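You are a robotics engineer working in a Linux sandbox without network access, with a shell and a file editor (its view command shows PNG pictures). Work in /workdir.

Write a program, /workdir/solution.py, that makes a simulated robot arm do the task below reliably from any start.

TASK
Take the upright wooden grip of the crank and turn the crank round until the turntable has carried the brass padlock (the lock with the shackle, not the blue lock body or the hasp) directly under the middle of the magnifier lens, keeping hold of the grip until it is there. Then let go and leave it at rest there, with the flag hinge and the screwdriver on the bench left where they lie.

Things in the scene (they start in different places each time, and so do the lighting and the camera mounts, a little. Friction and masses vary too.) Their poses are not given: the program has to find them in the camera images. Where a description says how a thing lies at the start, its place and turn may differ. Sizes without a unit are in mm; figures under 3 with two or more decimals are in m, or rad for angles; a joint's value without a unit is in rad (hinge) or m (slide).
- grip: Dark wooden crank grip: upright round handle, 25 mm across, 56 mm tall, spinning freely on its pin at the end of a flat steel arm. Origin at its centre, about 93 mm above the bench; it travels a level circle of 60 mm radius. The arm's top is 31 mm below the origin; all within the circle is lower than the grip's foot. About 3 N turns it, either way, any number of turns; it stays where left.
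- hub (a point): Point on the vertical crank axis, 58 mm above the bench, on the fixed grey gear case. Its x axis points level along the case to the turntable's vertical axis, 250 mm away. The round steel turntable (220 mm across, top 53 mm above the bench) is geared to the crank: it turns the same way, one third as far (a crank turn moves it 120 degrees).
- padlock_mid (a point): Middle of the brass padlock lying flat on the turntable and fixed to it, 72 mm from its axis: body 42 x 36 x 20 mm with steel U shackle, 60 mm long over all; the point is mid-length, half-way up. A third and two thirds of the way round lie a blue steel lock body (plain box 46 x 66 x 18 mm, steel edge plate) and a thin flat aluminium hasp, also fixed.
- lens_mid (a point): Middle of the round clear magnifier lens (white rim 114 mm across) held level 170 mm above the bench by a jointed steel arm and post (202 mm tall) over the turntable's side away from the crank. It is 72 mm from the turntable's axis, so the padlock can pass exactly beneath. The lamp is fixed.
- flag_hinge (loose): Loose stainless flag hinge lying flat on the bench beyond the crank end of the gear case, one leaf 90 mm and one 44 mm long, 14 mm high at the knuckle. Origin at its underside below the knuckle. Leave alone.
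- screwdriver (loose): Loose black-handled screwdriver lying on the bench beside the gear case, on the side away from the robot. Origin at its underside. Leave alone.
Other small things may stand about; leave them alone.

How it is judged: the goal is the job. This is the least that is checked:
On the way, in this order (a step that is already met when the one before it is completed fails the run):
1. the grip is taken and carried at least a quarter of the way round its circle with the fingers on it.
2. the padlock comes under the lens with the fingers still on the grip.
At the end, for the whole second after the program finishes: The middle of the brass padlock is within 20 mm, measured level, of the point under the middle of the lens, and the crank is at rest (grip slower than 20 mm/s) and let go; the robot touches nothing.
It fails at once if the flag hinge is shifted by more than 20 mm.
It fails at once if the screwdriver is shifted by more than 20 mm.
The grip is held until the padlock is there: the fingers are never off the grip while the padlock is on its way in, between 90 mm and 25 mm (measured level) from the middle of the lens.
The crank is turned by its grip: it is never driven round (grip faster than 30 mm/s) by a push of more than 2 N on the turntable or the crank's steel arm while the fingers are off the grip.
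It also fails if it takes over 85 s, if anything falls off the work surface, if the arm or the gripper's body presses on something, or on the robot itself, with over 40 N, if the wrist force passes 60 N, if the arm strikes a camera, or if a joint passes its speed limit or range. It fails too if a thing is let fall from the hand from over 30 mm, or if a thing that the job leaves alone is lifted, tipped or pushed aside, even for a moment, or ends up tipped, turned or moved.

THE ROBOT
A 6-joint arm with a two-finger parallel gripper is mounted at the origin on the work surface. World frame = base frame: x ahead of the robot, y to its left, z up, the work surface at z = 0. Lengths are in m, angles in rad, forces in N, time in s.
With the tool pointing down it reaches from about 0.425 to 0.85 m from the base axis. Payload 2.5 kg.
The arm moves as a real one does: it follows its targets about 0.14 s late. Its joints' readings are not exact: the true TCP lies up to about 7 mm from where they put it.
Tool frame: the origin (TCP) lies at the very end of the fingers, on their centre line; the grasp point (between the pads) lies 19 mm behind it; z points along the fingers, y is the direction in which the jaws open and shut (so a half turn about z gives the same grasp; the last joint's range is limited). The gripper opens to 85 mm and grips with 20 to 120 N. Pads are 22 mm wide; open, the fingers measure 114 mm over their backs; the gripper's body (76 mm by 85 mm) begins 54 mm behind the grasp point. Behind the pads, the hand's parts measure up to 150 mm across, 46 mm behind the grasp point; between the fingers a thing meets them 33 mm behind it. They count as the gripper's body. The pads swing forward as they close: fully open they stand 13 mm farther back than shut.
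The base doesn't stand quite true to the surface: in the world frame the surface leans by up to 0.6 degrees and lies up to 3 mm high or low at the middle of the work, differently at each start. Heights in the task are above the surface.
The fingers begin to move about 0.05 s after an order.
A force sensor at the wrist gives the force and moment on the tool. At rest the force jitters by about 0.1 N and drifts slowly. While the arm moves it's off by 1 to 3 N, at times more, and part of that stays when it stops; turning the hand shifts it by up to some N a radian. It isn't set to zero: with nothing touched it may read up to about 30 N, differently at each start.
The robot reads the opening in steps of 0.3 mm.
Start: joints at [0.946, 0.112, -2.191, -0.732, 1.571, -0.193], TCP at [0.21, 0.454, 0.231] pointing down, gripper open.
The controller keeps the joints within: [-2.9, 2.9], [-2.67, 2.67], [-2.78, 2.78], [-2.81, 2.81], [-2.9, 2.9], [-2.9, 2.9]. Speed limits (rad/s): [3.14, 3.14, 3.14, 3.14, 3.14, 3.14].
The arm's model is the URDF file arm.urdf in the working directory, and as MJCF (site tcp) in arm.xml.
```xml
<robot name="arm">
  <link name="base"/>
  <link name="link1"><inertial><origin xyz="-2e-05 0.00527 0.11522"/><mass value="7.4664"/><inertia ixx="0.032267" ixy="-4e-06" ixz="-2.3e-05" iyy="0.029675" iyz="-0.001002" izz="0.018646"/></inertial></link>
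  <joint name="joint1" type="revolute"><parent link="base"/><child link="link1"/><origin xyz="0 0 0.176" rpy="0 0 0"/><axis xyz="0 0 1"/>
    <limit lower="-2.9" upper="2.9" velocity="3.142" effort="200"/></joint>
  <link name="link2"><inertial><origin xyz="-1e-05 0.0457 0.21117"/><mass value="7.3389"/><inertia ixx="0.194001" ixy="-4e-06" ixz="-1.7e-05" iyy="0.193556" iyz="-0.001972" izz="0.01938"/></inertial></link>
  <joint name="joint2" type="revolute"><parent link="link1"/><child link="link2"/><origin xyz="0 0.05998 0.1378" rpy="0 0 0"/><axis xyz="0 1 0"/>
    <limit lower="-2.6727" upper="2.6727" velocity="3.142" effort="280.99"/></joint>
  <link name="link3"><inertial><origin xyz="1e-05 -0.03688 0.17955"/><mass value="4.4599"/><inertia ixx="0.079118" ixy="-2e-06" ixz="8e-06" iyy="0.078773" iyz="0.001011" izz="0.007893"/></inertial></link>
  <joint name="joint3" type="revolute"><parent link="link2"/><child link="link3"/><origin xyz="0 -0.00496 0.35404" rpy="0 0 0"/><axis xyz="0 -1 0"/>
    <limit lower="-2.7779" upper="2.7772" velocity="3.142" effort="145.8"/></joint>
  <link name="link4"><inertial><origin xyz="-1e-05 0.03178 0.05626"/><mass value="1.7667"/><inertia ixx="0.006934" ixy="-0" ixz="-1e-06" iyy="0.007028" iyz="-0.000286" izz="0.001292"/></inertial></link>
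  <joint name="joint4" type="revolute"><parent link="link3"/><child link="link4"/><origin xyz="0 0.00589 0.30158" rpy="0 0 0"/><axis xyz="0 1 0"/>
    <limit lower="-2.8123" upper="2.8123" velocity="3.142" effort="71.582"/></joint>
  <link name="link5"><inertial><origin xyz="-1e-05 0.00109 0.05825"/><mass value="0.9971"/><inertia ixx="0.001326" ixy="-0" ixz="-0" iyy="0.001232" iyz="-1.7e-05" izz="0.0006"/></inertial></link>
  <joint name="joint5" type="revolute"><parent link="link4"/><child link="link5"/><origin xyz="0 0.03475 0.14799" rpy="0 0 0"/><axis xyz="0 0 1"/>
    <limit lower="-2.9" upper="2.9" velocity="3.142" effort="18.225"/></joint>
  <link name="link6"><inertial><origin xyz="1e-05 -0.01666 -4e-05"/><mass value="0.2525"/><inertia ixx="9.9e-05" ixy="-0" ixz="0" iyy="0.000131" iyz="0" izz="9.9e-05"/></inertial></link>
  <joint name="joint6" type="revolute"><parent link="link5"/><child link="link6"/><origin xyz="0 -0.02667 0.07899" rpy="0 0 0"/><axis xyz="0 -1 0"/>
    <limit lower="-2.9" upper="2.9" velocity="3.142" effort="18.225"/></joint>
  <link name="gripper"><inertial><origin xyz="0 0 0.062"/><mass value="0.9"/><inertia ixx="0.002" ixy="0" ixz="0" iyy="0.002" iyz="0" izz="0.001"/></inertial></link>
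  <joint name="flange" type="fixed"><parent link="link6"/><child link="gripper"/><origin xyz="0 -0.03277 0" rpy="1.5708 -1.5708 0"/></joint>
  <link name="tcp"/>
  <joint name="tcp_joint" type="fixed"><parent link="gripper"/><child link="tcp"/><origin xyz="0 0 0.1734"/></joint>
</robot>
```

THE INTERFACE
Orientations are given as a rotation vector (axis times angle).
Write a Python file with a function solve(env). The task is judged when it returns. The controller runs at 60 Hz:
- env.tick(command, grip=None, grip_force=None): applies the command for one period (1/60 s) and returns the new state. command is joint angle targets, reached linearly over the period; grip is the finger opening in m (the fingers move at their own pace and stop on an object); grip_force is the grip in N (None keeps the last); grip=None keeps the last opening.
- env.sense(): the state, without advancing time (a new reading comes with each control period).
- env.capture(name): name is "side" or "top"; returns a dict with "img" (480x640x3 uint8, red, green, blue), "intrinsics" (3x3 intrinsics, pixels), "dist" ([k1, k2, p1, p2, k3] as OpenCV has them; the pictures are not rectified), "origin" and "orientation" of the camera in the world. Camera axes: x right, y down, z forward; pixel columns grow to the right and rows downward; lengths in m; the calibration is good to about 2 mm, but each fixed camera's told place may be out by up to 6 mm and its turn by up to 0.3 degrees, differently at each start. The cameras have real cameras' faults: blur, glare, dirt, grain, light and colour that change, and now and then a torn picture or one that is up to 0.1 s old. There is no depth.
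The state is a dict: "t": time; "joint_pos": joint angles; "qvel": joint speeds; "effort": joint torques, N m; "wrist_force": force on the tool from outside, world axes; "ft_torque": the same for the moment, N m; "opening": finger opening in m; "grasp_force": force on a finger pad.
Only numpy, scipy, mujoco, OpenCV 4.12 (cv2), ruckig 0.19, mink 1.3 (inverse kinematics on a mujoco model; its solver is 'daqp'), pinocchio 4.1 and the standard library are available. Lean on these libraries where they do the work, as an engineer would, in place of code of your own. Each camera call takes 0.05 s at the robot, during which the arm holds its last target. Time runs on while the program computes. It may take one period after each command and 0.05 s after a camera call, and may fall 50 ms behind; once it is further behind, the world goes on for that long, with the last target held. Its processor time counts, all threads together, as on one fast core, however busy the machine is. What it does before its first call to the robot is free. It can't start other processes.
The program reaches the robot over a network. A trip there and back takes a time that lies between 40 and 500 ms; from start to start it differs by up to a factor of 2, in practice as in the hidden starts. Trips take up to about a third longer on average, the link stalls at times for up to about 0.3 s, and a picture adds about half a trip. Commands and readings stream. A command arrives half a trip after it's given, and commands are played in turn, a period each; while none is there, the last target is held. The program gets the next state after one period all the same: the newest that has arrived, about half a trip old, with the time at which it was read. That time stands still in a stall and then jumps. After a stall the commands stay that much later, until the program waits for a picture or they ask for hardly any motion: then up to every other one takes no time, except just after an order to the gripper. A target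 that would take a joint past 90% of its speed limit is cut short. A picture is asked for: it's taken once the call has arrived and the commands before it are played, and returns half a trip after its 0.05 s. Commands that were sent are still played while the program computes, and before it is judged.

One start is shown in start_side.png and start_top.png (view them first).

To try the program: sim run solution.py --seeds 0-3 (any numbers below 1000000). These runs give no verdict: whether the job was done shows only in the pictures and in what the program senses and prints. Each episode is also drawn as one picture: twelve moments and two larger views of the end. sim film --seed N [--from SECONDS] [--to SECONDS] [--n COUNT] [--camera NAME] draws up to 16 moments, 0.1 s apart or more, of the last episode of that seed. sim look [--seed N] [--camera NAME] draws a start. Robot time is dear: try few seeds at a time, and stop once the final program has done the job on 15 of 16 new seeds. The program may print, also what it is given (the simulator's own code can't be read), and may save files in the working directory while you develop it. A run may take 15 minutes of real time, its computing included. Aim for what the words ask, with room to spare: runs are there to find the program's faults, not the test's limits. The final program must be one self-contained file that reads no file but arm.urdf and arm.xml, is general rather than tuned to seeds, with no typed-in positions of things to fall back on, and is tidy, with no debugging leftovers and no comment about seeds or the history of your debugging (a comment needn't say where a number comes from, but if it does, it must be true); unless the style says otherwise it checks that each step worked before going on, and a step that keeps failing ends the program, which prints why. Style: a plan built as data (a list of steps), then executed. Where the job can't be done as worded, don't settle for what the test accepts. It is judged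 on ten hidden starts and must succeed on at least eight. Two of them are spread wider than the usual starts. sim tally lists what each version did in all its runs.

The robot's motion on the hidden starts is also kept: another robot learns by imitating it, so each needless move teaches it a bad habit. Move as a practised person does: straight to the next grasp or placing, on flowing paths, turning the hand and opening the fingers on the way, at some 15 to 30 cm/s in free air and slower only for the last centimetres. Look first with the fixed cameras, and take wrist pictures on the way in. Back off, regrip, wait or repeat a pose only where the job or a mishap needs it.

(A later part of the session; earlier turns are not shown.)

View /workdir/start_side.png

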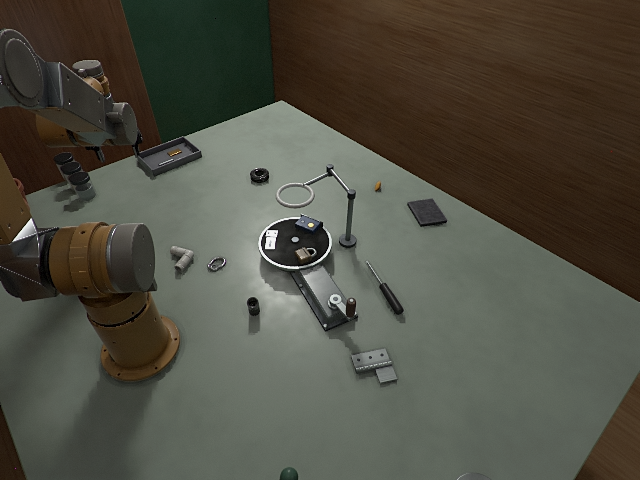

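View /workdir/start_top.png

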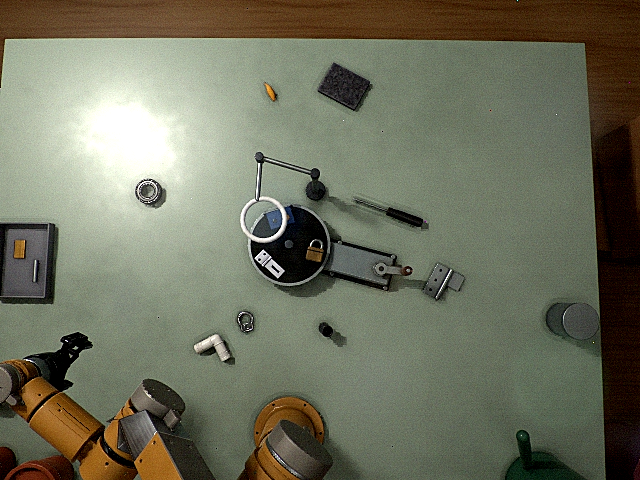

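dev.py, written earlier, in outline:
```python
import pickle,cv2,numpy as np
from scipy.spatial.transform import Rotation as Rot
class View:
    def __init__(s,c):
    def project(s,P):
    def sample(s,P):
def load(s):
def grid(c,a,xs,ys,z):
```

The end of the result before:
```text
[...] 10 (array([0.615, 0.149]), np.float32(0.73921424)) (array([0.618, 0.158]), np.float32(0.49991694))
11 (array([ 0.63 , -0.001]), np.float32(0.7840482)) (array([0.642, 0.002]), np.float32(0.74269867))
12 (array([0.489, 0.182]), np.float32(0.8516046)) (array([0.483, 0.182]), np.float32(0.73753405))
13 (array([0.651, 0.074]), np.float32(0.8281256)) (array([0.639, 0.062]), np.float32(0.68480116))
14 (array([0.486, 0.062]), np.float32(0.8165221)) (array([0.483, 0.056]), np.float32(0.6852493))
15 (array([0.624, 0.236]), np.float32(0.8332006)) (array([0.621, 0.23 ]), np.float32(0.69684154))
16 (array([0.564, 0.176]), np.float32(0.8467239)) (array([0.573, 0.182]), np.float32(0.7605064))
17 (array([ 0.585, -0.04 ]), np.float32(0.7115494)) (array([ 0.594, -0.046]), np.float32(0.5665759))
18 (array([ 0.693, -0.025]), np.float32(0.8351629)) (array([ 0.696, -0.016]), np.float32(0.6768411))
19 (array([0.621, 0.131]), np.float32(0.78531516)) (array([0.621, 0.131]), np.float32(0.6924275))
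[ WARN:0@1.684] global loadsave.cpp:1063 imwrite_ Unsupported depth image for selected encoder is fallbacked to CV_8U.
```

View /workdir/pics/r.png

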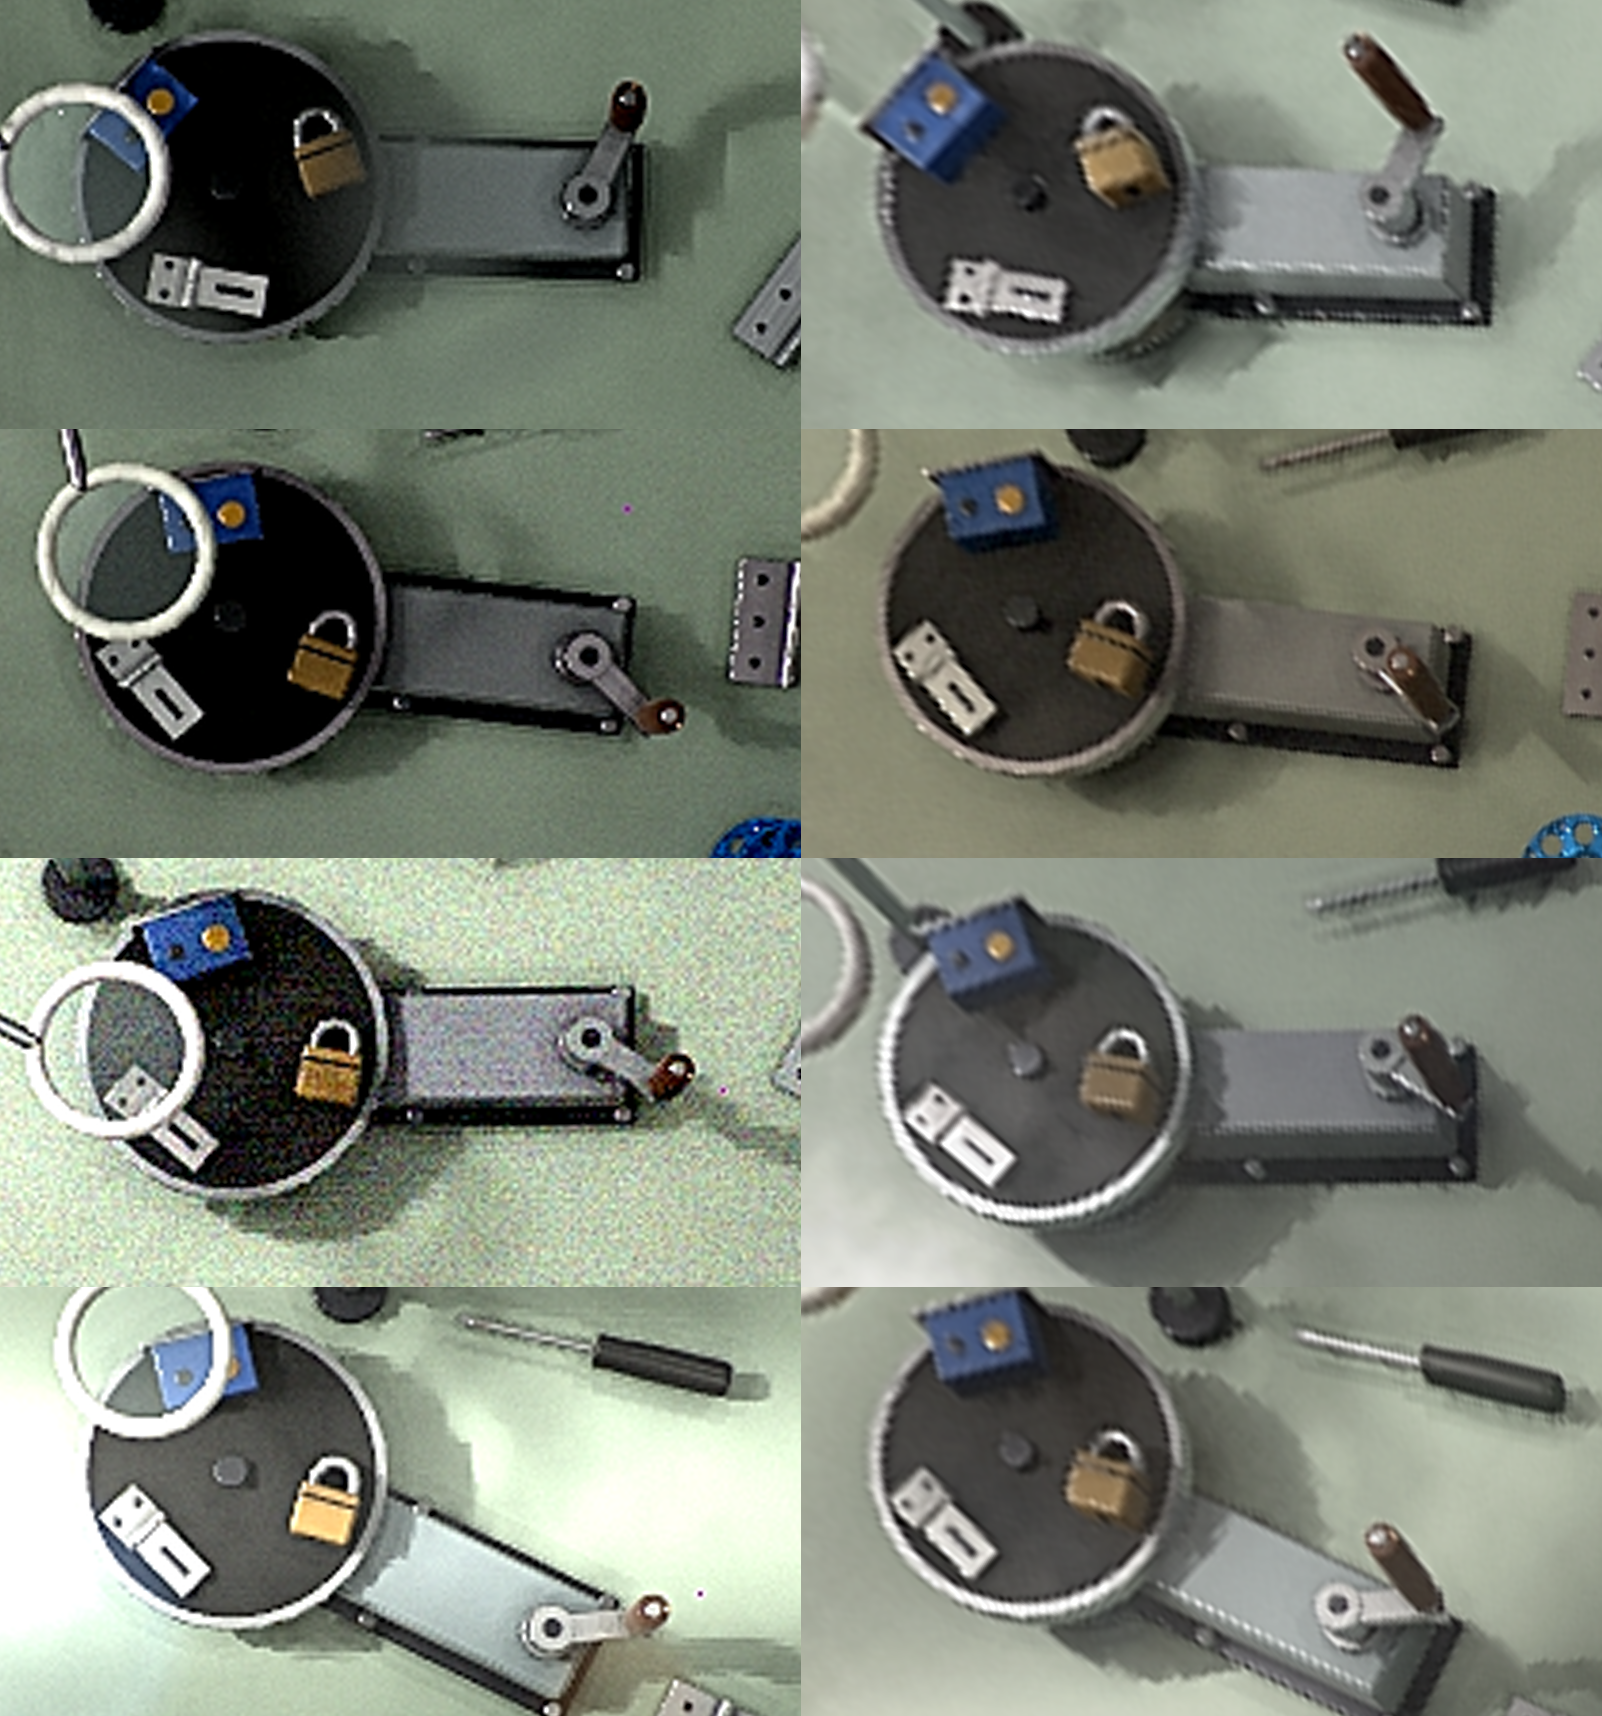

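```bash
cd /workdir; cat > dev2.py <<'E'
from dev import *
from scipy.ndimage import map_coordinates as mc
from scipy.optimize import minimize
def lum(v): return cv2.GaussianBlur(np.log(v.img.mean(-1)+15),(0,0),.6)
def S(v,L,P):
    uv=v.project(P); return mc(L,[uv[...,1],uv[...,0]],order=1,mode='nearest')
a=np.linspace(0,2*np.pi,120,endpoint=False); U=np.c_[np.cos(a),np.sin(a),0*a]
acc={}
for s in range(20):
    vs=load(s); out=[]
    for v in vs:
        c,_=table(v); L=lum(v)
        f=lambda x:-np.tanh((S(v,L,np.r_[x[:2],.053]+U*(x[2]+.002))-S(v,L,np.r_[x[:2],.053]+U*(x[2]-.002)))/.5).mean()
        x0=np.r_[c,.102]; r=minimize(f,x0,method='Nelder-Mead',options=dict(initial_simplex=np.vstack([x0,x0+np.eye(3)*.002]),xatol=1e-5)); c=r.x[:2]
        ys=np.radians(np.arange(0,360,.1)); sc=[]
        for y in ys:
            e=np.array([np.cos(y),np.sin(y),0]); h=np.r_[c,.064]+.25*e
            sc.append(np.median(S(v,L,h+U[::6]*.010))-S(v,L,h+U[::20]*.002).mean() if np.sin(y)<-.5 else -9)
        y=ys[np.argmax(sc)]; out.append((c,y,r.x[2],max(sc)))
    print(s,*[f'{o[0].round(4)} {np.degrees(o[1]):.1f} r{o[2]:.4f} {o[3]:.2f} |' for o in out])
    if abs(out[0][1]-out[1][1])<.03:
      for i,(v,o) in enumerate(zip(vs,out)):
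        for z in (.006,.04,.064):
            im=v.sample(grid(o[0],o[1],np.arange(.08,.34,.0005),np.arange(.08,-.08,-.0005),z)); acc.setdefault((i,z),[]).append(im/np.median(im)*100)
im=np.vstack([np.hstack([np.median(acc[i,z],0) for i in (0,1)]) for z in (.006,.04,.064)])
cv2.imwrite('pics/r.png',im[...,::-1].clip(0,255).astype('u1'))
E
python3 dev2.py
```

View /workdir/pics/r.png

```text
0 [0.5819 0.1612] 268.1 r0.1026 1.89 | [0.5746 0.1578] 268.1 r0.1011 0.72 |
1 [0.4555 0.2384] 299.8 r0.1016 1.21 | [0.4572 0.2288] 298.8 r0.1020 0.62 |
2 [ 0.5732 -0.0075] 232.6 r0.1019 1.79 | [ 0.579  -0.0032] 232.9 r0.1022 0.70 |
3 [ 0.4797 -0.0774] 263.2 r0.1019 1.99 | [ 0.4784 -0.076 ] 263.8 r0.1011 0.77 |
4 [0.6631 0.1125] 261.6 r0.1012 1.99 | [0.6619 0.1093] 262.0 r0.1007 0.69 |
5 [0.5584 0.0804] 253.3 r0.1015 1.88 | [0.5596 0.0862] 237.5 r0.1010 0.63 |
6 [0.6396 0.09  ] 233.2 r0.1009 1.92 | [0.645  0.1018] 242.5 r0.1055 0.75 |
7 [0.6102 0.1158] 260.4 r0.1023 1.88 | [0.6088 0.1238] 260.3 r0.1023 0.58 |
8 [0.5982 0.2638] 254.8 r0.1018 2.12 | [0.5994 0.2589] 254.0 r0.1036 0.83 |
9 [0.6267 0.0119] 270.2 r0.1013 1.93 | [0.6121 0.0105] 270.5 r0.1002 0.65 |
10 [0.6098 0.1492] 251.1 r0.1014 1.98 | [0.6205 0.1582] 250.0 r0.1058 0.31 |
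11 [ 0.6301 -0.0031] 251.6 r0.1013 1.18 | [0.6404 0.0019] 244.1 r0.1017 0.68 |
12 [0.4867 0.1813] 265.8 r0.1015 2.15 | [0.4839 0.1796] 266.0 r0.1014 0.68 |
13 [0.6513 0.0723] 250.3 r0.1027 1.71 | [0.6391 0.0631] 250.5 r0.1006 0.70 |
14 [0.4845 0.0606] 281.0 r0.1017 2.04 | [0.4829 0.0536] 276.4 r0.1004 0.46 |
15 [0.6231 0.2345] 258.5 r0.1024 2.31 | [0.6194 0.2294] 259.0 r0.1013 0.45 |
16 [0.5641 0.1756] 248.1 r0.1021 1.96 | [0.572  0.1801] 258.6 r0.1012 0.71 |
17 [ 0.5864 -0.0423] 236.9 r0.1014 1.92 | [ 0.5949 -0.0469] 225.1 r0.1023 0.69 |
18 [ 0.6927 -0.0254] 247.5 r0.1020 1.65 | [ 0.6952 -0.0182] 281.2 r0.1022 0.59 |
19 [0.6202 0.1302] 256.7 r0.1017 1.70 | [0.6225 0.1297] 256.5 r0.1022 0.58 |
```

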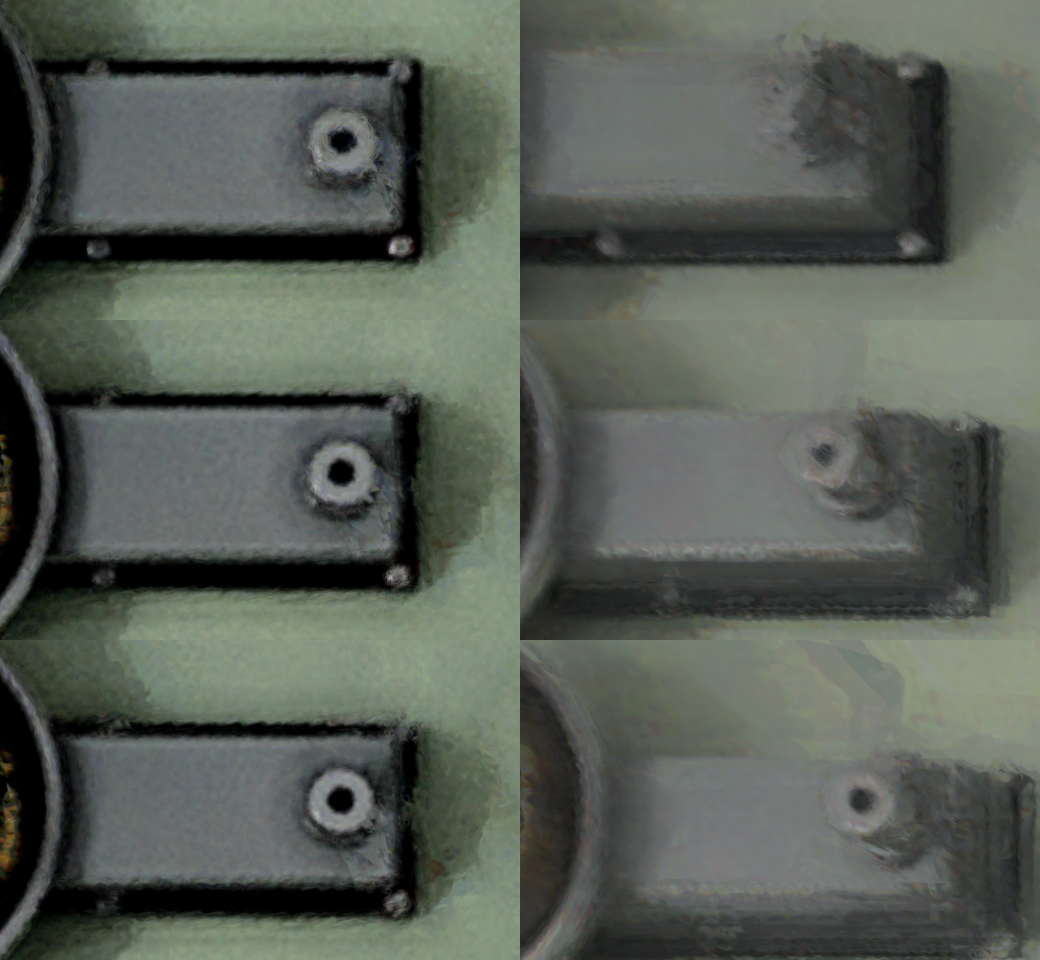

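```bash
cd /workdir; cat > vis.py <<'E'
from dataclasses import dataclass

import cv2
import numpy as np
from scipy.ndimage import map_coordinates
from scipy.spatial.transform import Rotation

# The rig (m). Its angles are counter-clockwise, seen from above.
CRANK_RADIUS = 0.060
GEAR_RATIO = 3.0
GRIP_WIDTH = 0.025
GRIP_FOOT, GRIP_TOP = 0.065, 0.121
HUB_TO_TABLE = 0.250
HUB_CAP_Z = 0.064
TABLE_Z = 0.053
MAT_RADIUS = 0.1017             # the dark mat inside the turntable's steel rim
PLATE_HALF_WIDTH, PLATE_END, PLATE_Z = 0.050, 0.290, 0.004   # the case's black foot plate
ORBIT = 0.072                   # of the padlock and the lens about the turntable's axis
LENS_Z, LENS_RIM_RADIUS = 0.170, 0.052


class StepFailed(Exception):
    """A step did not have the effect it should have."""


def wrap(angle):
    return (angle + np.pi) % (2 * np.pi) - np.pi


def heading(angle):
    """Level unit vector(s) at the given angle(s)."""
    angle = np.asarray(angle, float)
    return np.stack([np.cos(angle), np.sin(angle), np.zeros_like(angle)], -1)


def bearing(vector):
    return np.arctan2(vector[1], vector[0])


def lattice(xs, ys, zs):
    return np.stack(np.meshgrid(xs, ys, zs, indexing="ij"), -1).reshape(-1, 3)


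def ring(radius, z, count):
    return radius * heading(np.arange(count) * 2 * np.pi / count) + [0, 0, z]


def place(points, origin, angle):
    """A shape's points turned by each angle and moved to each origin (height kept)."""
    angle = np.asarray(angle, float)[..., None]
    origin = np.asarray(origin, float)[..., None, :]
    c, s = np.cos(angle), np.sin(angle)
    x, y, z = points.T
    return np.stack(np.broadcast_arrays(origin[..., 0] + c * x - s * y,
                                        origin[..., 1] + s * x + c * y, z), -1)


def peak(candidates, scores):
    best = np.argmax(scores)
    return candidates[best], scores[best]


# ---------------------------------------------------------------- seeing

class Picture:
    """A camera picture whose brightness and colour can be read at world points."""

    def __init__(self, shot):
        self.intrinsics, self.dist = shot["intrinsics"], shot["dist"]
        self.origin = np.asarray(shot["origin"], float)
        self.axes = Rotation.from_rotvec(shot["orientation"]).as_matrix()
        rgb = cv2.GaussianBlur(shot["img"].astype(np.float32), (0, 0), 0.6)
        r, g, b = cv2.split(np.log(rgb + 15))
        self.light = np.log(rgb.mean(-1) + 15)
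        self.red, self.yellow, self.blue = r - g, (r + g) / 2 - b, b - r

    def read(self, channel, points):
        p = (points - self.origin) @ self.axes
        x, y = p[..., 0] / p[..., 2], p[..., 1] / p[..., 2]
        k1, k2, p1, p2, k3 = self.dist
        r2 = x * x + y * y
        radial = 1 + r2 * (k1 + r2 * (k2 + r2 * k3))
        u = x * radial + 2 * p1 * x * y + p2 * (r2 + 2 * x * x)
        v = y * radial + 2 * p2 * x * y + p1 * (r2 + 2 * y * y)
        (fx, _, cx), (_, fy, cy) = self.intrinsics[:2]
        return map_coordinates(channel, [fy * v + cy, fx * u + cx], order=1, mode="nearest")

    def contrast(self, bright, dark, origin, angle, scale=0.5):
        """How much lighter a placed shape's bright points are than their dark partners, -1 to 1."""
        step = (self.read(self.light, place(bright, origin, angle))
                - self.read(self.light, place(dark, origin, angle)))
        return np.tanh(step / scale).mean(-1)


def refine(score, centre, reach, steps):
    """Coarse-to-fine search for the level position that scores best."""
    for step in steps:
        offsets = np.arange(-reach, reach + step / 2, step)
        candidates = centre + lattice(offsets, offsets, [0])
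        centre, best = peak(candidates, score(candidates))
        reach = step
    return centre, best


def spot_turntable(top):
    """Rough place of the dark round mat, searched for over all the bench ahead of the robot."""
    step = 0.004
    xs, ys = np.arange(0.1, 1.05, step), np.arange(-0.7, 0.7, step)
    plane = lattice(xs, ys, [TABLE_Z])
    light = cv2.GaussianBlur(top.read(top.light, plane).reshape(len(xs), len(ys)), (0, 0), 0.8)
    slope = np.array(np.gradient(light))
    slope /= np.hypot(*slope) + 0.04
    offsets = np.mgrid[-30:31, -30:31] * step
    radius = np.hypot(*offsets) + 1e-9
    edge = np.exp(-0.5 * ((radius - MAT_RADIUS) / 0.0025) ** 2)
    votes = sum(cv2.filter2D(g, -1, edge * o / radius) for g, o in zip(slope, offsets))
    return plane[np.argmax(votes)]


def fit_turntable(picture, guess):
    outside, inside = (ring(MAT_RADIUS + d, TABLE_Z, 72) for d in (0.0025, -0.0025))
    return refine(lambda c: picture.contrast(outside, inside, c, 0.0), guess, 0.024, (0.003, 0.0005))


def case_score(picture, hub, yaw):
    """Match of the foot plate's outline and the hub's dark screw; yaw points from table to hub."""
    def outline(margin):
        side, end = PLATE_HALF_WIDTH + margin, PLATE_END - HUB_TO_TABLE + margin
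        return np.vstack([lattice(np.linspace(-0.11, 0.035, 16), [-side, side], [PLATE_Z]),
                          lattice([end], np.linspace(-0.042, 0.042, 16), [PLATE_Z])])
    plate = picture.contrast(outline(0.0025), outline(-0.0025), hub, yaw)
    screw = picture.contrast(ring(0.010, HUB_CAP_Z, 12), ring(0.003, HUB_CAP_Z, 12), hub, yaw, 1.0)
    return plate + 0.5 * screw


def grip_score(picture, hub, angles):
    """How much redder than its surroundings an upright grip is at each crank angle."""
    foot = hub * [1, 1, 0] + CRANK_RADIUS * heading(angles)
    sight = foot - picture.origin
    sight = np.arctan2(sight[:, 1], sight[:, 0])
    heights = np.linspace(GRIP_FOOT + 0.006, GRIP_TOP - 0.008, 8)
    wood = lattice([0], np.linspace(-0.009, 0.009, 5), heights)
    beside = lattice([0], [-0.019, -0.016, 0.016, 0.019], heights)
    wood, beside = (picture.read(picture.red, place(p, foot, sight)).mean(-1) for p in (wood, beside))
    return wood - beside


def lens_score(picture, table, angles):
    centres = table + ORBIT * heading(angles)
    rim = ring(LENS_RIM_RADIUS, LENS_Z, 48)
    return sum(picture.contrast(rim, ring(LENS_RIM_RADIUS + d, LENS_Z, 48), centres, 0.0, 0.25)
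               for d in (-0.009, 0.009)) / 2


def padlock_score(picture, table, angles):
    """Match of the brass body, and of the blue lock body a third of a turn on, at each angle."""
    brass = lattice(ORBIT + np.linspace(-0.018, 0.018, 7), np.linspace(-0.029, 0.005, 12), [TABLE_Z + 0.020])
    box = lattice(ORBIT + np.linspace(-0.020, 0.020, 7), np.linspace(-0.032, 0.032, 20), [TABLE_Z + 0.018])
    brass = picture.read(picture.yellow, place(brass, table, angles)).mean(-1)
    box = picture.read(picture.blue, place(box, table, angles + 2 * np.pi / 3)).mean(-1)
    return brass - np.median(brass), box - np.median(box)


def triangulate(pictures, points):
    """The point nearest to the cameras' sight lines through `points` and to their known height."""
    weight = np.diag([0.0, 0.0, 3.0])
    total = weight @ points[0]
    for picture, point in zip(pictures, points):
        ray = (point - picture.origin) / np.linalg.norm(point - picture.origin)
        across = np.eye(3) - np.outer(ray, ray)
        weight, total = weight + across, total + across @ point
    return np.linalg.solve(weight, total)
E
cat > t1.py <<'E'
from vis import *
import pickle,time,sys
A=np.radians(np.arange(0,360,.5))
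for s in range(20):
    d=pickle.load(open(f'data/s{s}.pkl','rb')); t0=time.process_time()
    P=[Picture(x) for x in d[:2]]
    g=spot_turntable(P[0]); T=[fit_turntable(p,g) for p in P]; tb=[t[0] for t in T]
    sc=[case_score(p,t+HUB_TO_TABLE*heading(A),A) for p,t in zip(P,tb)]
    yaw,_=peak(A,sum(sc))
    H=[refine(lambda c:case_score(p,c,yaw),t+HUB_TO_TABLE*heading(yaw),.006,(.0015,.0005)) for p,t in zip(P,tb)]
    f=lambda L:' '.join(f'{np.degrees(A[x.argmax()]):5.1f}({x.max():.2f})' for x in L)
    dh=[((h[0]-t-HUB_TO_TABLE*heading(yaw))[:2]*1e3).round(1) for h,t in zip(H,tb)]
    G=[grip_score(p,h[0],A) for p,h in zip(P,H)]
    L=[lens_score(p,t,A) for p,t in zip(P,tb)]
    K=[padlock_score(p,t,A) for p,t in zip(P,tb)]
    print(s,'T %.2f %.2f'%(T[0][1],T[1][1]),'yaw',f(sc),*dh,'grip',f(G),'lens',f(L),'pad',f([k[0] for k in K]),'blue',f([k[1] for k in K]),'%.2f'%(time.process_time()-t0))
E
OMP_NUM_THREADS=1 python3 t1.py
```

```text
0 T 0.73 0.58 yaw 268.0(1.25) 268.0(0.89) [ 0.5 -1.5] [-0.5  0. ] grip 334.0(0.43) 332.0(0.33) lens 100.0(0.96)  99.5(0.37) pad 289.0(0.36) 282.5(0.35) blue 288.5(0.47) 290.5(0.44) 0.15
1 T 0.87 0.58 yaw 299.5(1.28) 298.5(0.60) [1.  0.5] [-2.5 -2.5] grip 231.5(0.25) 235.0(0.11) lens 112.0(0.92) 109.0(0.68) pad 276.5(0.58) 272.0(0.36) blue 276.5(0.88) 273.5(0.47) 0.14
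2 T 0.78 0.66 yaw 232.5(1.26) 233.0(0.90) [-1.5  0.5] [-2. -2.] grip 318.5(0.36) 320.0(0.22) lens  28.0(0.98)  31.0(0.20) pad 260.0(0.81) 257.5(0.33) blue 260.5(0.31) 258.5(0.39) 0.13
3 T 0.86 0.71 yaw 263.5(1.22) 263.5(0.91) [-1. -1.] [0.5 1. ] grip 223.0(0.47) 223.0(0.15) lens  65.5(0.95)  65.5(0.44) pad 248.5(0.74) 248.5(0.31) blue 249.5(0.55) 247.5(0.50) 0.13
4 T 0.79 0.60 yaw 261.5(1.37) 261.5(0.87) [0.5 0. ] [-0.5  0. ] grip 348.0(0.45) 348.0(0.21) lens  62.5(0.93)  64.5(0.31) pad 288.5(0.73) 280.5(0.34) blue 289.0(0.28) 290.0(0.45) 0.13
5 T 0.87 0.63 yaw 253.5(1.30)  87.0(0.20) [2.5 0.5] [-1.5 -6. ] grip 230.0(0.34) 234.5(0.30) lens  46.5(0.85) 224.0(0.16) pad 246.5(0.63) 225.5(0.08) blue 245.0(0.44) 223.5(0.15) 0.13
6 T 0.82 0.47 yaw 233.5(1.31) 233.0(0.97) [ 0.5 -3. ] [-0.5  0. ] grip 134.5(0.13) 145.0(0.15) lens  43.0(0.99)  45.0(0.21) pad 206.5(0.87) 208.0(0.39) blue 204.5(0.93) 198.5(0.50) 0.11
7 T 0.83 0.49 yaw 260.0(1.30) 260.5(0.65) [ 0.5 -2. ] [-0.  -2.5] grip 352.0(0.58) 350.0(0.21) lens 101.5(0.95) 234.0(0.19) pad 287.5(0.85) 285.0(0.34) blue 289.5(0.43) 291.0(0.41) 0.11
8 T 0.89 0.58 yaw 255.0(1.23) 254.5(0.80) [ 1.5 -0.5] [0.5 0.5] grip 208.0(0.33) 209.5(0.21) lens  67.0(0.91)  69.0(0.57) pad 240.5(0.88) 239.0(0.32) blue 238.5(0.73) 233.0(0.36) 0.11
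9 T 0.83 0.61 yaw 270.5(1.27) 270.0(0.76) [ 0.5 -1. ] [-1.5  1. ] grip 235.5(0.54) 237.5(0.10) lens 111.5(0.77) 110.0(0.38) pad 259.0(0.65) 256.5(0.21) blue 258.0(0.70) 258.0(0.22) 0.11
10 T 0.79 0.20 yaw 251.0(1.41) 251.0(0.39) [ 0.5 -0.5] [-2. -3.] grip 186.0(0.34) 184.5(0.03) lens  87.5(0.94)  88.0(0.21) pad 231.0(0.72) 230.5(0.14) blue 228.0(1.05) 226.5(0.23) 0.11
11 T 0.79 0.69 yaw 243.5(1.14) 244.0(0.52) [1.  0.5] [ 0.  -2.5] grip 274.5(0.21) 275.5(0.13) lens  44.5(0.76) 323.0(0.13) pad 252.5(0.38) 251.5(0.28) blue 252.5(0.31) 252.5(0.34) 0.16
12 T 0.92 0.76 yaw 265.5(1.24) 265.5(0.72) [ 1. -1.] [ 0.5 -1.5] grip 255.0(0.29) 255.0(0.08) lens  62.0(0.95) 295.5(0.14) pad 264.0(0.75) 260.0(0.27) blue 261.0(0.49) 260.0(0.19) 0.15
13 T 0.90 0.73 yaw 250.0(1.09) 250.0(0.73) [-1. -2.] [-0.5 -0.5] grip 252.0(0.36) 256.0(0.17) lens  43.0(0.94)  43.0(0.18) pad 249.5(0.69) 249.0(0.18) blue 251.0(0.33) 244.0(0.21) 0.16
14 T 0.88 0.59 yaw 281.0(1.17) 280.5(0.66) [ 0.5 -0.5] [-1.5  0.5] grip 230.5(0.37) 231.5(0.08) lens 111.5(0.93) 109.5(0.14) pad 265.0(0.71) 261.0(0.09) blue 264.0(0.70) 257.5(0.10) 0.11
15 T 0.95 0.63 yaw 258.5(1.12) 258.5(0.43) [-0.  -1.5] [-1.5 -3.5] grip 237.0(0.31) 237.5(0.02) lens  68.0(0.83) 317.0(0.11) pad 251.5(0.59) 250.5(0.10) blue 249.0(0.27) 250.0(0.07) 0.10
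16 T 0.93 0.75 yaw 248.5(1.19) 248.0(0.41) [-1.5 -0.5] [-1.5 -2.5] grip 276.0(0.43) 276.0(0.13) lens  87.0(0.89) 197.0(0.17) pad 257.5(0.57) 253.0(0.16) blue 255.5(0.61) 253.0(0.22) 0.11
17 T 0.74 0.33 yaw 236.5(1.28) 237.0(0.88) [-0.5  1. ] [-1.5 -2. ] grip 249.5(0.53) 248.5(0.18) lens  63.5(0.95) 220.0(0.18) pad 240.0(0.73) 240.5(0.33) blue 238.5(0.65) 236.5(0.38) 0.10
18 T 0.86 0.55 yaw 247.0(1.29) 247.0(0.41) [ 1.  -0.5] [-2.  -3.5] grip 291.0(0.37) 300.5(0.09) lens  72.5(0.75) 235.5(0.11) pad 259.0(0.58) 258.5(0.19) blue 261.5(0.36) 261.5(0.18) 0.10
19 T 0.84 0.59 yaw 257.0(1.19) 256.5(0.68) [ 0.5 -1.5] [-2.  -2.5] grip 240.5(0.39) 244.5(0.17) lens  77.0(0.93) 319.5(0.10) pad 252.5(0.72) 250.0(0.31) blue 250.0(0.86) 247.5(0.43) 0.10
```

```bash
cd /workdir; cat > t2.py <<'E'
from vis import *
import dev,pickle
A=np.radians(np.arange(0,360,.5)); ims=[]; arms=[]
for s in range(20):
    d=pickle.load(open(f'data/s{s}.pkl','rb')); p=Picture(d[0]); v=dev.View(d[0])
    t,_=fit_turntable(p,spot_turntable(p)); yaw,_=peak(A,case_score(p,t+HUB_TO_TABLE*heading(A),A))
    h,_=refine(lambda c:case_score(p,c,yaw),t+HUB_TO_TABLE*heading(yaw),.006,(.0015,.0005))
    a,_=peak(A,grip_score(p,h,A))
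    im=v.sample(dev.grid(h,a,np.arange(-.03,.11,.0004),np.arange(.05,-.05,-.0004),.062)); im=(255*(im.clip(0,255)/255)**.7)[...,::-1].astype('u1').copy()
    for z in (.065,.121):
        for q in place(ring(.0125,z,24),h+.06*heading(a),0.):
            q=v.o+(q-v.o)*(.062-v.o[2])/(q[2]-v.o[2])-h; x=q@heading(a); y=q@heading(a+np.pi/2); cv2.circle(im,(int((x+.03)/.0004),int((.05-y)/.0004)),1,(0,255,255) if z>.1 else (255,255,0),-1)
    cv2.line(im,(75,125),(225,125),(0,0,255)); cv2.putText(im,str(s),(5,20),0,.7,(0,0,255),2); ims.append(im)
cv2.imwrite('pics/r.png',np.vstack([np.hstack(ims[i*4:i*4+4]) for i in range(5)]))
d=pickle.load(open(f'data/s5.pkl','rb')); cv2.imwrite('pics/r2.png',np.hstack([d[1]['img'],d[3]['img']])[...,::-1])
E
python3 t2.py
```

View /workdir/pics/r.png

View /workdir/pics/r2.png

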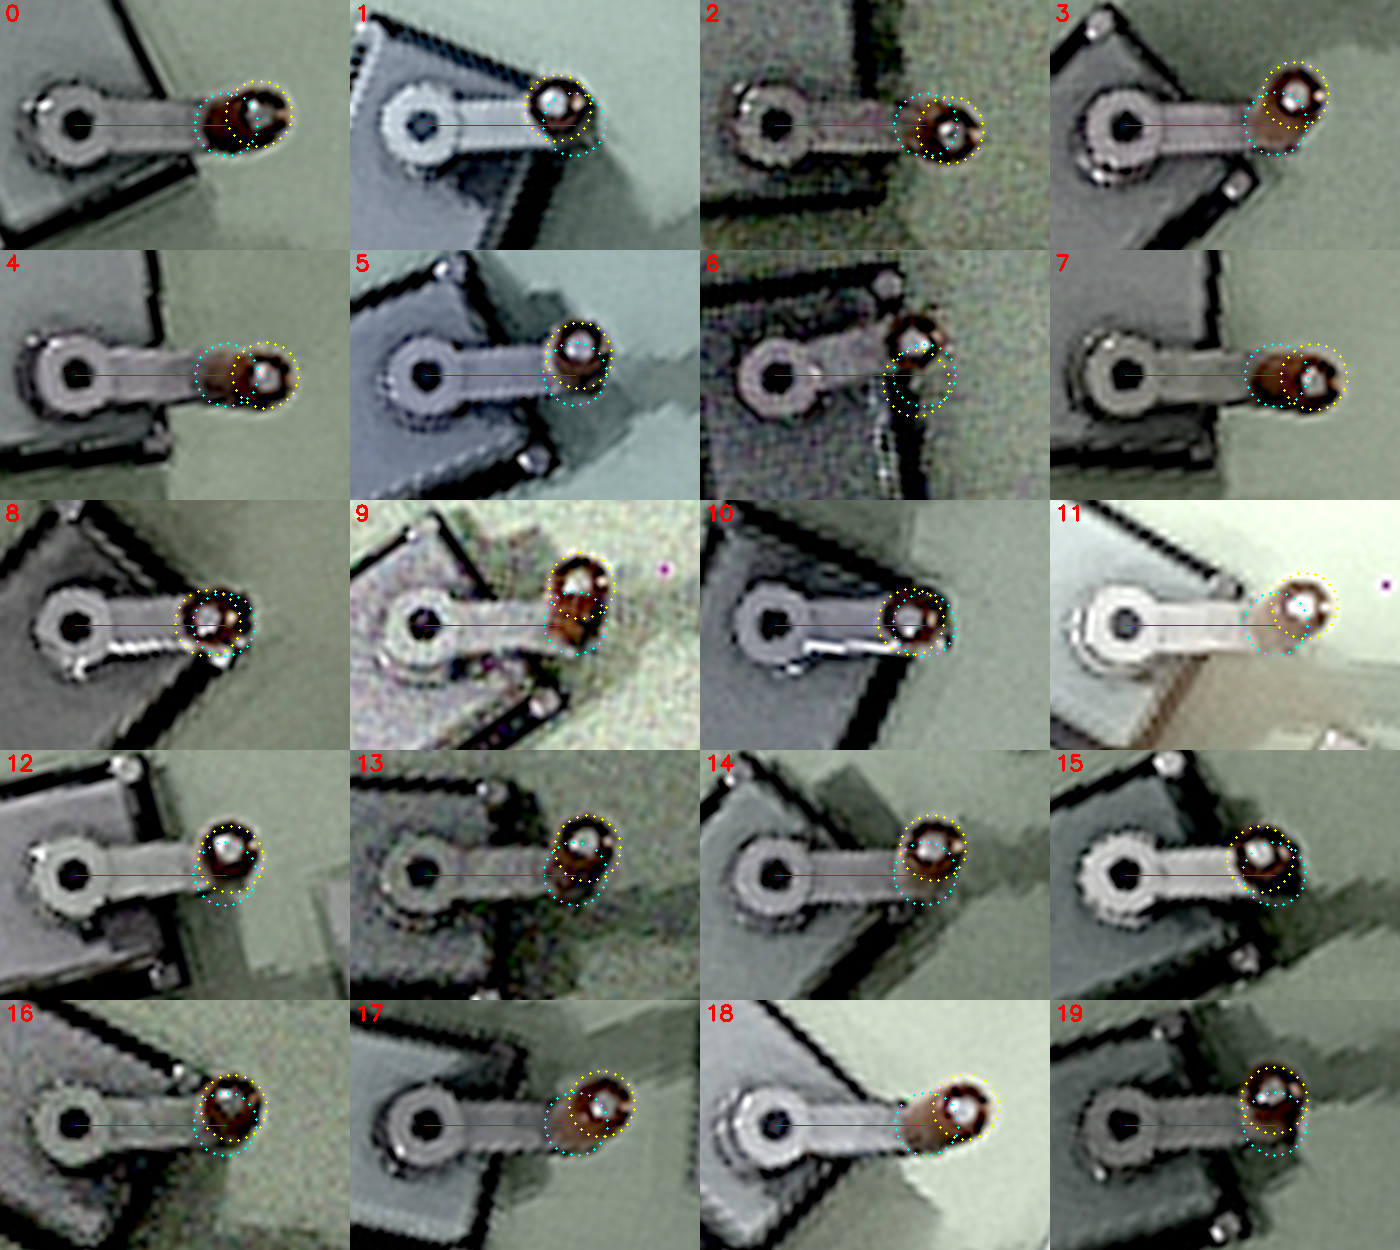

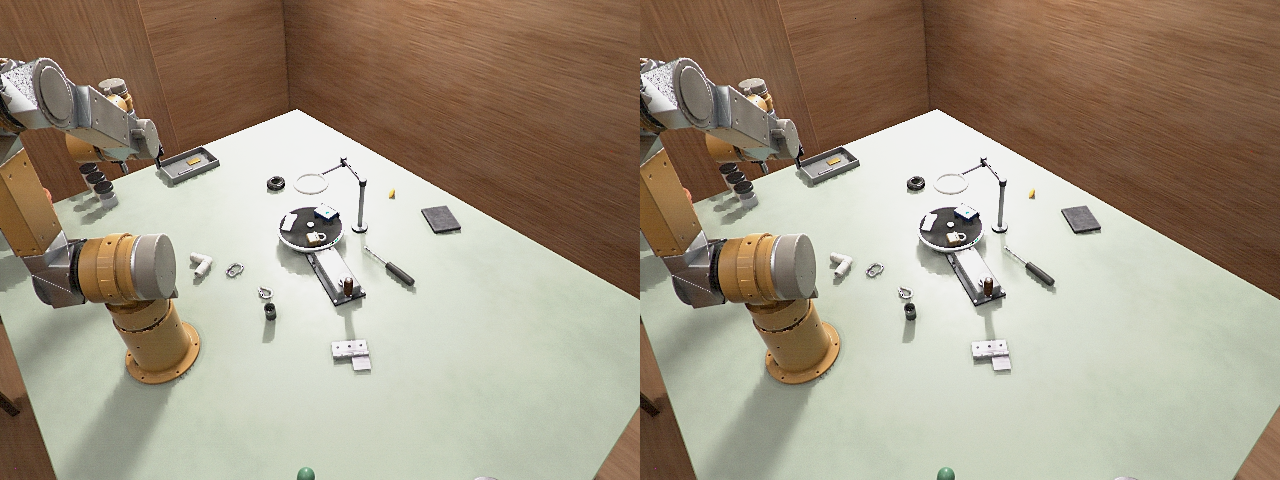

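```bash
cd /workdir; python3 - <<'E'
s=open('vis.py').read()
s=s.replace('''    return wood - beside
''','''    cap = picture.contrast(ring(0.002, GRIP_TOP, 16), ring(0.0095, GRIP_TOP, 16), foot, 0.0, 1.0)
    edge = picture.contrast(ring(0.015, GRIP_TOP, 16), ring(0.0095, GRIP_TOP, 16), foot, 0.0, 1.0)
    return wood - beside + 0.4 * (cap + edge)
''')
s+='''

@dataclass
class Rig:
    table: np.ndarray       # on the turntable's axis
    hub: np.ndarray         # on the crank's axis
    crank: float            # angle of the grip about the hub
    padlock: float          # angles about the turntable's axis
    lens: float
    table_seen: np.ndarray  # where the top camera, with its own error, puts the turntable


ANGLES = np.radians(np.arange(0, 360, 0.5))


def require(score, least, what):
    if score < least:
        raise StepFailed(f"cannot make out the {what} (match {score:.2f})")


def find_rig(top, side):
    table, match = fit_turntable(top, spot_turntable(top))
    require(match, 0.45, "turntable")
    yaw, _ = peak(ANGLES, case_score(top, table + HUB_TO_TABLE * heading(ANGLES), ANGLES))
    hub, match = refine(lambda c: case_score(top, c, yaw), table + HUB_TO_TABLE * heading(yaw), 0.0045, (0.0015, 0.0005))
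    require(match, 0.6, "gear case")
    crank, match = peak(ANGLES, grip_score(top, hub, ANGLES))
    require(match, 0.3, "grip")
    lens, match = peak(ANGLES, lens_score(top, table, ANGLES))
    require(match, 0.35, "lens")
    padlock, match = peak(ANGLES, sum(padlock_score(top, table, ANGLES)))
    require(match, 0.25, "padlock")
    second, match = fit_turntable(side, table)
    shift = triangulate([top, side], [table, second]) - table if match > 0.3 else np.zeros(3)
    return Rig(table + shift, hub + shift, crank, padlock, lens, table)
'''
open('vis.py','w').write(s)
E
cat > t1.py <<'E'
from vis import *
import pickle
for s in range(20):
    d=pickle.load(open(f'data/s{s}.pkl','rb')); o=[]
    for k in (0,2):
        P=[Picture(x) for x in d[k:k+2]]; r=find_rig(*P); g=grip_score(P[0],r.hub-r.table+r.table_seen,ANGLES)
        o.append(f"{r.hub.round(4)} sh{((r.table-r.table_seen)*1e3).round(0)} {np.degrees([r.crank,r.padlock,r.lens])} g {g.max():.2f}/{g[abs(wrap(ANGLES-r.crank))>.4].max():.2f}")
    print(s,*o, np.hypot(*r.hub[:2]).round(3))
E
python3 t1.py
cat vis.py > exp.py; cat >> exp.py <<'E'

import mink, mujoco, pickle
class Kin:
    def __init__(s):
        s.m=mujoco.MjModel.from_xml_path('arm.xml'); s.d=mujoco.MjData(s.m)
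    def fk(s,q):
        s.d.qpos[:]=q; mujoco.mj_kinematics(s.m,s.d); mujoco.mj_comPos(s.m,s.d); return s.d.site_xpos[0].copy(), s.d.site_xmat[0].reshape(3,3).copy()
    def jac(s,q):
        s.fk(q); J=np.zeros((6,6)); mujoco.mj_jacSite(s.m,s.d,J[:3],J[3:],0); return J
    def ik(s,q,p,yaw):
        y=heading(yaw); z=np.array([0,0,-1.]); R=np.c_[np.cross(y,z),y,z]
        for _ in range(3):
            a,B=s.fk(q); q=q+np.linalg.solve(s.jac(q),np.r_[p-a,Rotation.from_matrix(R@B.T).as_rotvec()])
        return q
def solve(env):
    k=Kin(); rig=find_rig(Picture(env.capture('top')),Picture(env.capture('side'))); print(rig)
    st=env.sense(); q=st['joint_pos'].copy(); p0,R0=k.fk(q); y0=bearing(R0[:,1]); log=[]
    g=rig.hub+.06*heading(rig.crank); g[2]=.084
    yaw=y0+bearing(g)-bearing(p0); yaw+=wrap(2*(rig.crank+np.pi/2-yaw))/2
    def tick(p,yw,tag,**kw):
        nonlocal q,st
        q=k.ik(q,p,yw); st=env.tick(q,**kw); log.append(dict(st,cmd=p.copy(),qc=q.copy(),p=k.fk(st['joint_pos'])[0],tag=tag))
    mj=lambda n:[u**3*(10-15*u+6*u*u) for u in np.arange(1,n+1)/n]
    for u in mj(210):
        r=(1-u)*np.hypot(*p0[:2])+u*np.hypot(*g[:2]); a=(1-u)*bearing(p0)+u*bearing(g); tick(r*heading(a)+[0,0,p0[2]+.03*min(1,5*u)],y0+(yaw-y0)*u,'go')
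    for u in mj(90): tick(g+[0,0,(1-u)*(p0[2]+.03-g[2])],yaw,'down')
    for i in range(50): tick(g,yaw,'wait')
    F0=st['wrist_force']
    for i in range(100): tick(g,yaw,'close',grip=0.,grip_force=40)
    e=heading(rig.crank)
    for i in range(180): tick(g+e*.0015*np.sin(i/180*2*np.pi),yaw,'rad')
    for i in range(120): tick(g+np.array([0,0,.001])*np.sin(i/120*2*np.pi),yaw,'z')
    c=g-.06*e; p=g
    for i in range(720):
        F=st['wrist_force']-F0
        if np.linalg.norm(F)>40: print('force'); break
        a=rig.crank+.6*(i/60); er=heading(a); c=c+er*(F@er)*.0002/60
        p=c+.06*er; tick(p,yaw,'turn')
    for i in range(40): tick(p,yaw,'stop')
    shots=[env.capture(n) for n in ('top','side')]
    for i in range(60): tick(p,yaw,'open',grip=.085)
    pickle.dump((log,rig.__dict__,yaw,shots),open(f'data/exp{int(rig.hub[0]*1000)}.pkl','wb'))
E
sim run exp.py --seeds 0-1; ls data/exp* pics
```

```text
0 [ 0.571  -0.0903  0.0525] sh[-2. -0. -1.] [333.  288.5 100. ] g 0.93/0.21 [ 0.5708 -0.0902  0.0524] sh[-2. -0. -1.] [333.  288.5 100.5] g 0.93/0.21 0.578
1 [0.5795 0.0173 0.0524] sh[ 1. -3. -1.] [232.5 276.5 112. ] g 0.83/0.15 [0.5795 0.0173 0.0524] sh[ 1. -3. -1.] [232.5 276.5 112. ] g 0.83/0.15 0.58
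2 [ 0.4234 -0.2059  0.0535] sh[2. 1. 1.] [317. 260.  28.] g 0.90/0.21 [ 0.4245 -0.2063  0.0536] sh[2. 1. 1.] [317.  260.5  28. ] g 0.84/0.32 0.472
3 [ 0.4504 -0.326   0.0531] sh[-1.  1.  0.] [222.5 248.5  65.5] g 1.01/0.22 [ 0.4504 -0.326   0.0531] sh[-1.  1.  0.] [222.5 248.5  65.5] g 1.01/0.22 0.556
4 [ 0.627  -0.135   0.0528] sh[ 0. -1. -0.] [347.  289.   62.5] g 0.95/0.20 [ 0.6269 -0.1351  0.0527] sh[ 0. -1. -0.] [346.5 288.5  63. ] g 0.95/0.20 0.641
5 [ 0.4876 -0.1563  0.0535] sh[0. 2. 1.] [231.  246.   46.5] g 0.86/0.32 [ 0.4876 -0.1561  0.0536] sh[0. 2. 1.] [231.  246.   46.5] g 0.86/0.32 0.512
6 [ 0.491  -0.1104  0.0538] sh[1. 2. 1.] [149.5 206.   43. ] g 0.63/0.33 [ 0.491  -0.1104  0.0538] sh[1. 2. 1.] [149.5 206.5  43. ] g 0.68/0.38 0.503
7 [ 0.5667 -0.129   0.0534] sh[-2.  3.  0.] [349.5 287.5 101.5] g 1.02/0.22 [ 0.567  -0.1289  0.0534] sh[-2.  3.  0.] [349.5 287.5 101. ] g 1.00/0.22 0.581
8 [0.5333 0.0207 0.0526] sh[ 1. -2. -0.] [210.  239.5  67. ] g 0.78/0.24 [0.5333 0.0207 0.0526] sh[ 1. -2. -0.] [210.  239.5  67. ] g 0.71/0.20 0.534
9 [ 0.6237 -0.2377  0.0523] sh[-5.  1. -1.] [235.5 258.5 111.5] g 1.02/0.42 [ 0.6237 -0.2377  0.0523] sh[-5.  1. -1.] [235.  258.5 111.5] g 0.91/0.36 0.667
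10 [ 0.5281 -0.0874  0.053 ] sh[0. 0. 0.] [188.  229.5  87.5] g 0.84/0.23 [ 0.5281 -0.0874  0.053 ] sh[0. 0. 0.] [188.5 229.5  87.5] g 0.87/0.21 0.535
11 [ 0.5235 -0.2255  0.0539] sh[4. 1. 1.] [274.  252.5  44.5] g 0.58/0.40 [ 0.5237 -0.2255  0.0539] sh[4. 1. 1.] [274.  252.5  44. ] g 0.62/0.34 0.57
12 [ 0.4672 -0.0692  0.0528] sh[-1. -0. -0.] [257.5 262.5  62. ] g 0.87/0.22 [ 0.467  -0.0691  0.0527] sh[-1. -0. -0.] [257.5 263.   62. ] g 0.84/0.21 0.472
13 [ 0.5615 -0.1671  0.0518] sh[-4. -2. -1.] [253.5 250.5  43. ] g 0.87/0.48 [ 0.5615 -0.1671  0.0518] sh[-4. -2. -1.] [253.5 250.   43. ] g 0.94/0.47 0.586
14 [ 0.5327 -0.1877  0.0525] sh[ 0. -2. -1.] [230.  264.5 111.5] g 0.89/0.22 [ 0.5327 -0.1882  0.0525] sh[ 0. -2. -1.] [229.5 264.5 112. ] g 0.84/0.24 0.565
15 [ 0.572  -0.0132  0.0525] sh[-1. -1. -0.] [238. 251.  68.] g 0.82/0.21 [ 0.5715 -0.0137  0.0525] sh[-1. -1. -0.] [238. 251.  68.] g 0.87/0.26 0.572
16 [ 0.4735 -0.0564  0.0536] sh[3. 0. 1.] [277.  257.5  87. ] g 0.91/0.45 [ 0.4745 -0.0559  0.0536] sh[3. 0. 1.] [275.5 257.5  87. ] g 0.92/0.48 0.478
17 [ 0.4545 -0.2531  0.0531] sh[ 3. -2.  0.] [248.  240.5  63.5] g 1.07/0.43 [ 0.4567 -0.2516  0.0539] sh[ 6. -1.  1.] [248. 239.  64.] g 1.07/0.44 0.521
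18 [ 0.5962 -0.2535  0.0537] sh[-0.  3.  1.] [289.5 259.5  72.5] g 0.80/0.22 [ 0.5962 -0.2535  0.0537] sh[-0.  3.  1.] [289.5 259.5  72.5] g 0.79/0.21 0.648
19 [ 0.5638 -0.1143  0.053 ] sh[ 1. -1. -0.] [243. 252.  77.] g 0.88/0.37 [ 0.5638 -0.1143  0.053 ] sh[ 1. -1. -0.] [243. 252.  77.] g 0.86/0.37 0.575
seed 0: ran (29.33 s)
  peaks (forces smoothed over 0.04 s; joint_speed as a share of its limit): {'wrist_N': 20.94, 'joint_speed': 0.22}
  printed:
    Rig(table=array([0.57921811, 0.16106534, 0.05246966]), hub=array([ 0.57099323, -0.09028237,  0.05246966]), crank=np.float64(5.811946409141117), padlock=np.float64(5.035274892003641), lens=np.float64(1.7453292519943295), table_seen=array([0.5815, 0.1615, 0.053 ]))
seed 1: ran (29.44 s)
  peaks (forces smoothed over 0.04 s; joint_speed as a share of its limit): {'wrist_N': 23.4, 'joint_speed': 0.25}
  printed:
    Rig(table=array([0.45738979, 0.23542655, 0.05237493]), hub=array([0.57949568, 0.01733763, 0.05237493]), crank=np.float64(4.057890510886816), padlock=np.float64(4.825835381764321), lens=np.float64(1.9547687622336491), table_seen=array([0.456 , 0.2385, 0.053 ]))
seed 0 drawn, picture: /workdir/pics/film_22_0.png
seed 1 drawn, picture: /workdir/pics/film_22_1.png
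2 run
data/exp570.pkl
data/exp579.pkl

pics:
film_22_0.png
film_22_1.png
look_1.png
m_side.png
m_top.png
r.png
r2.png
```

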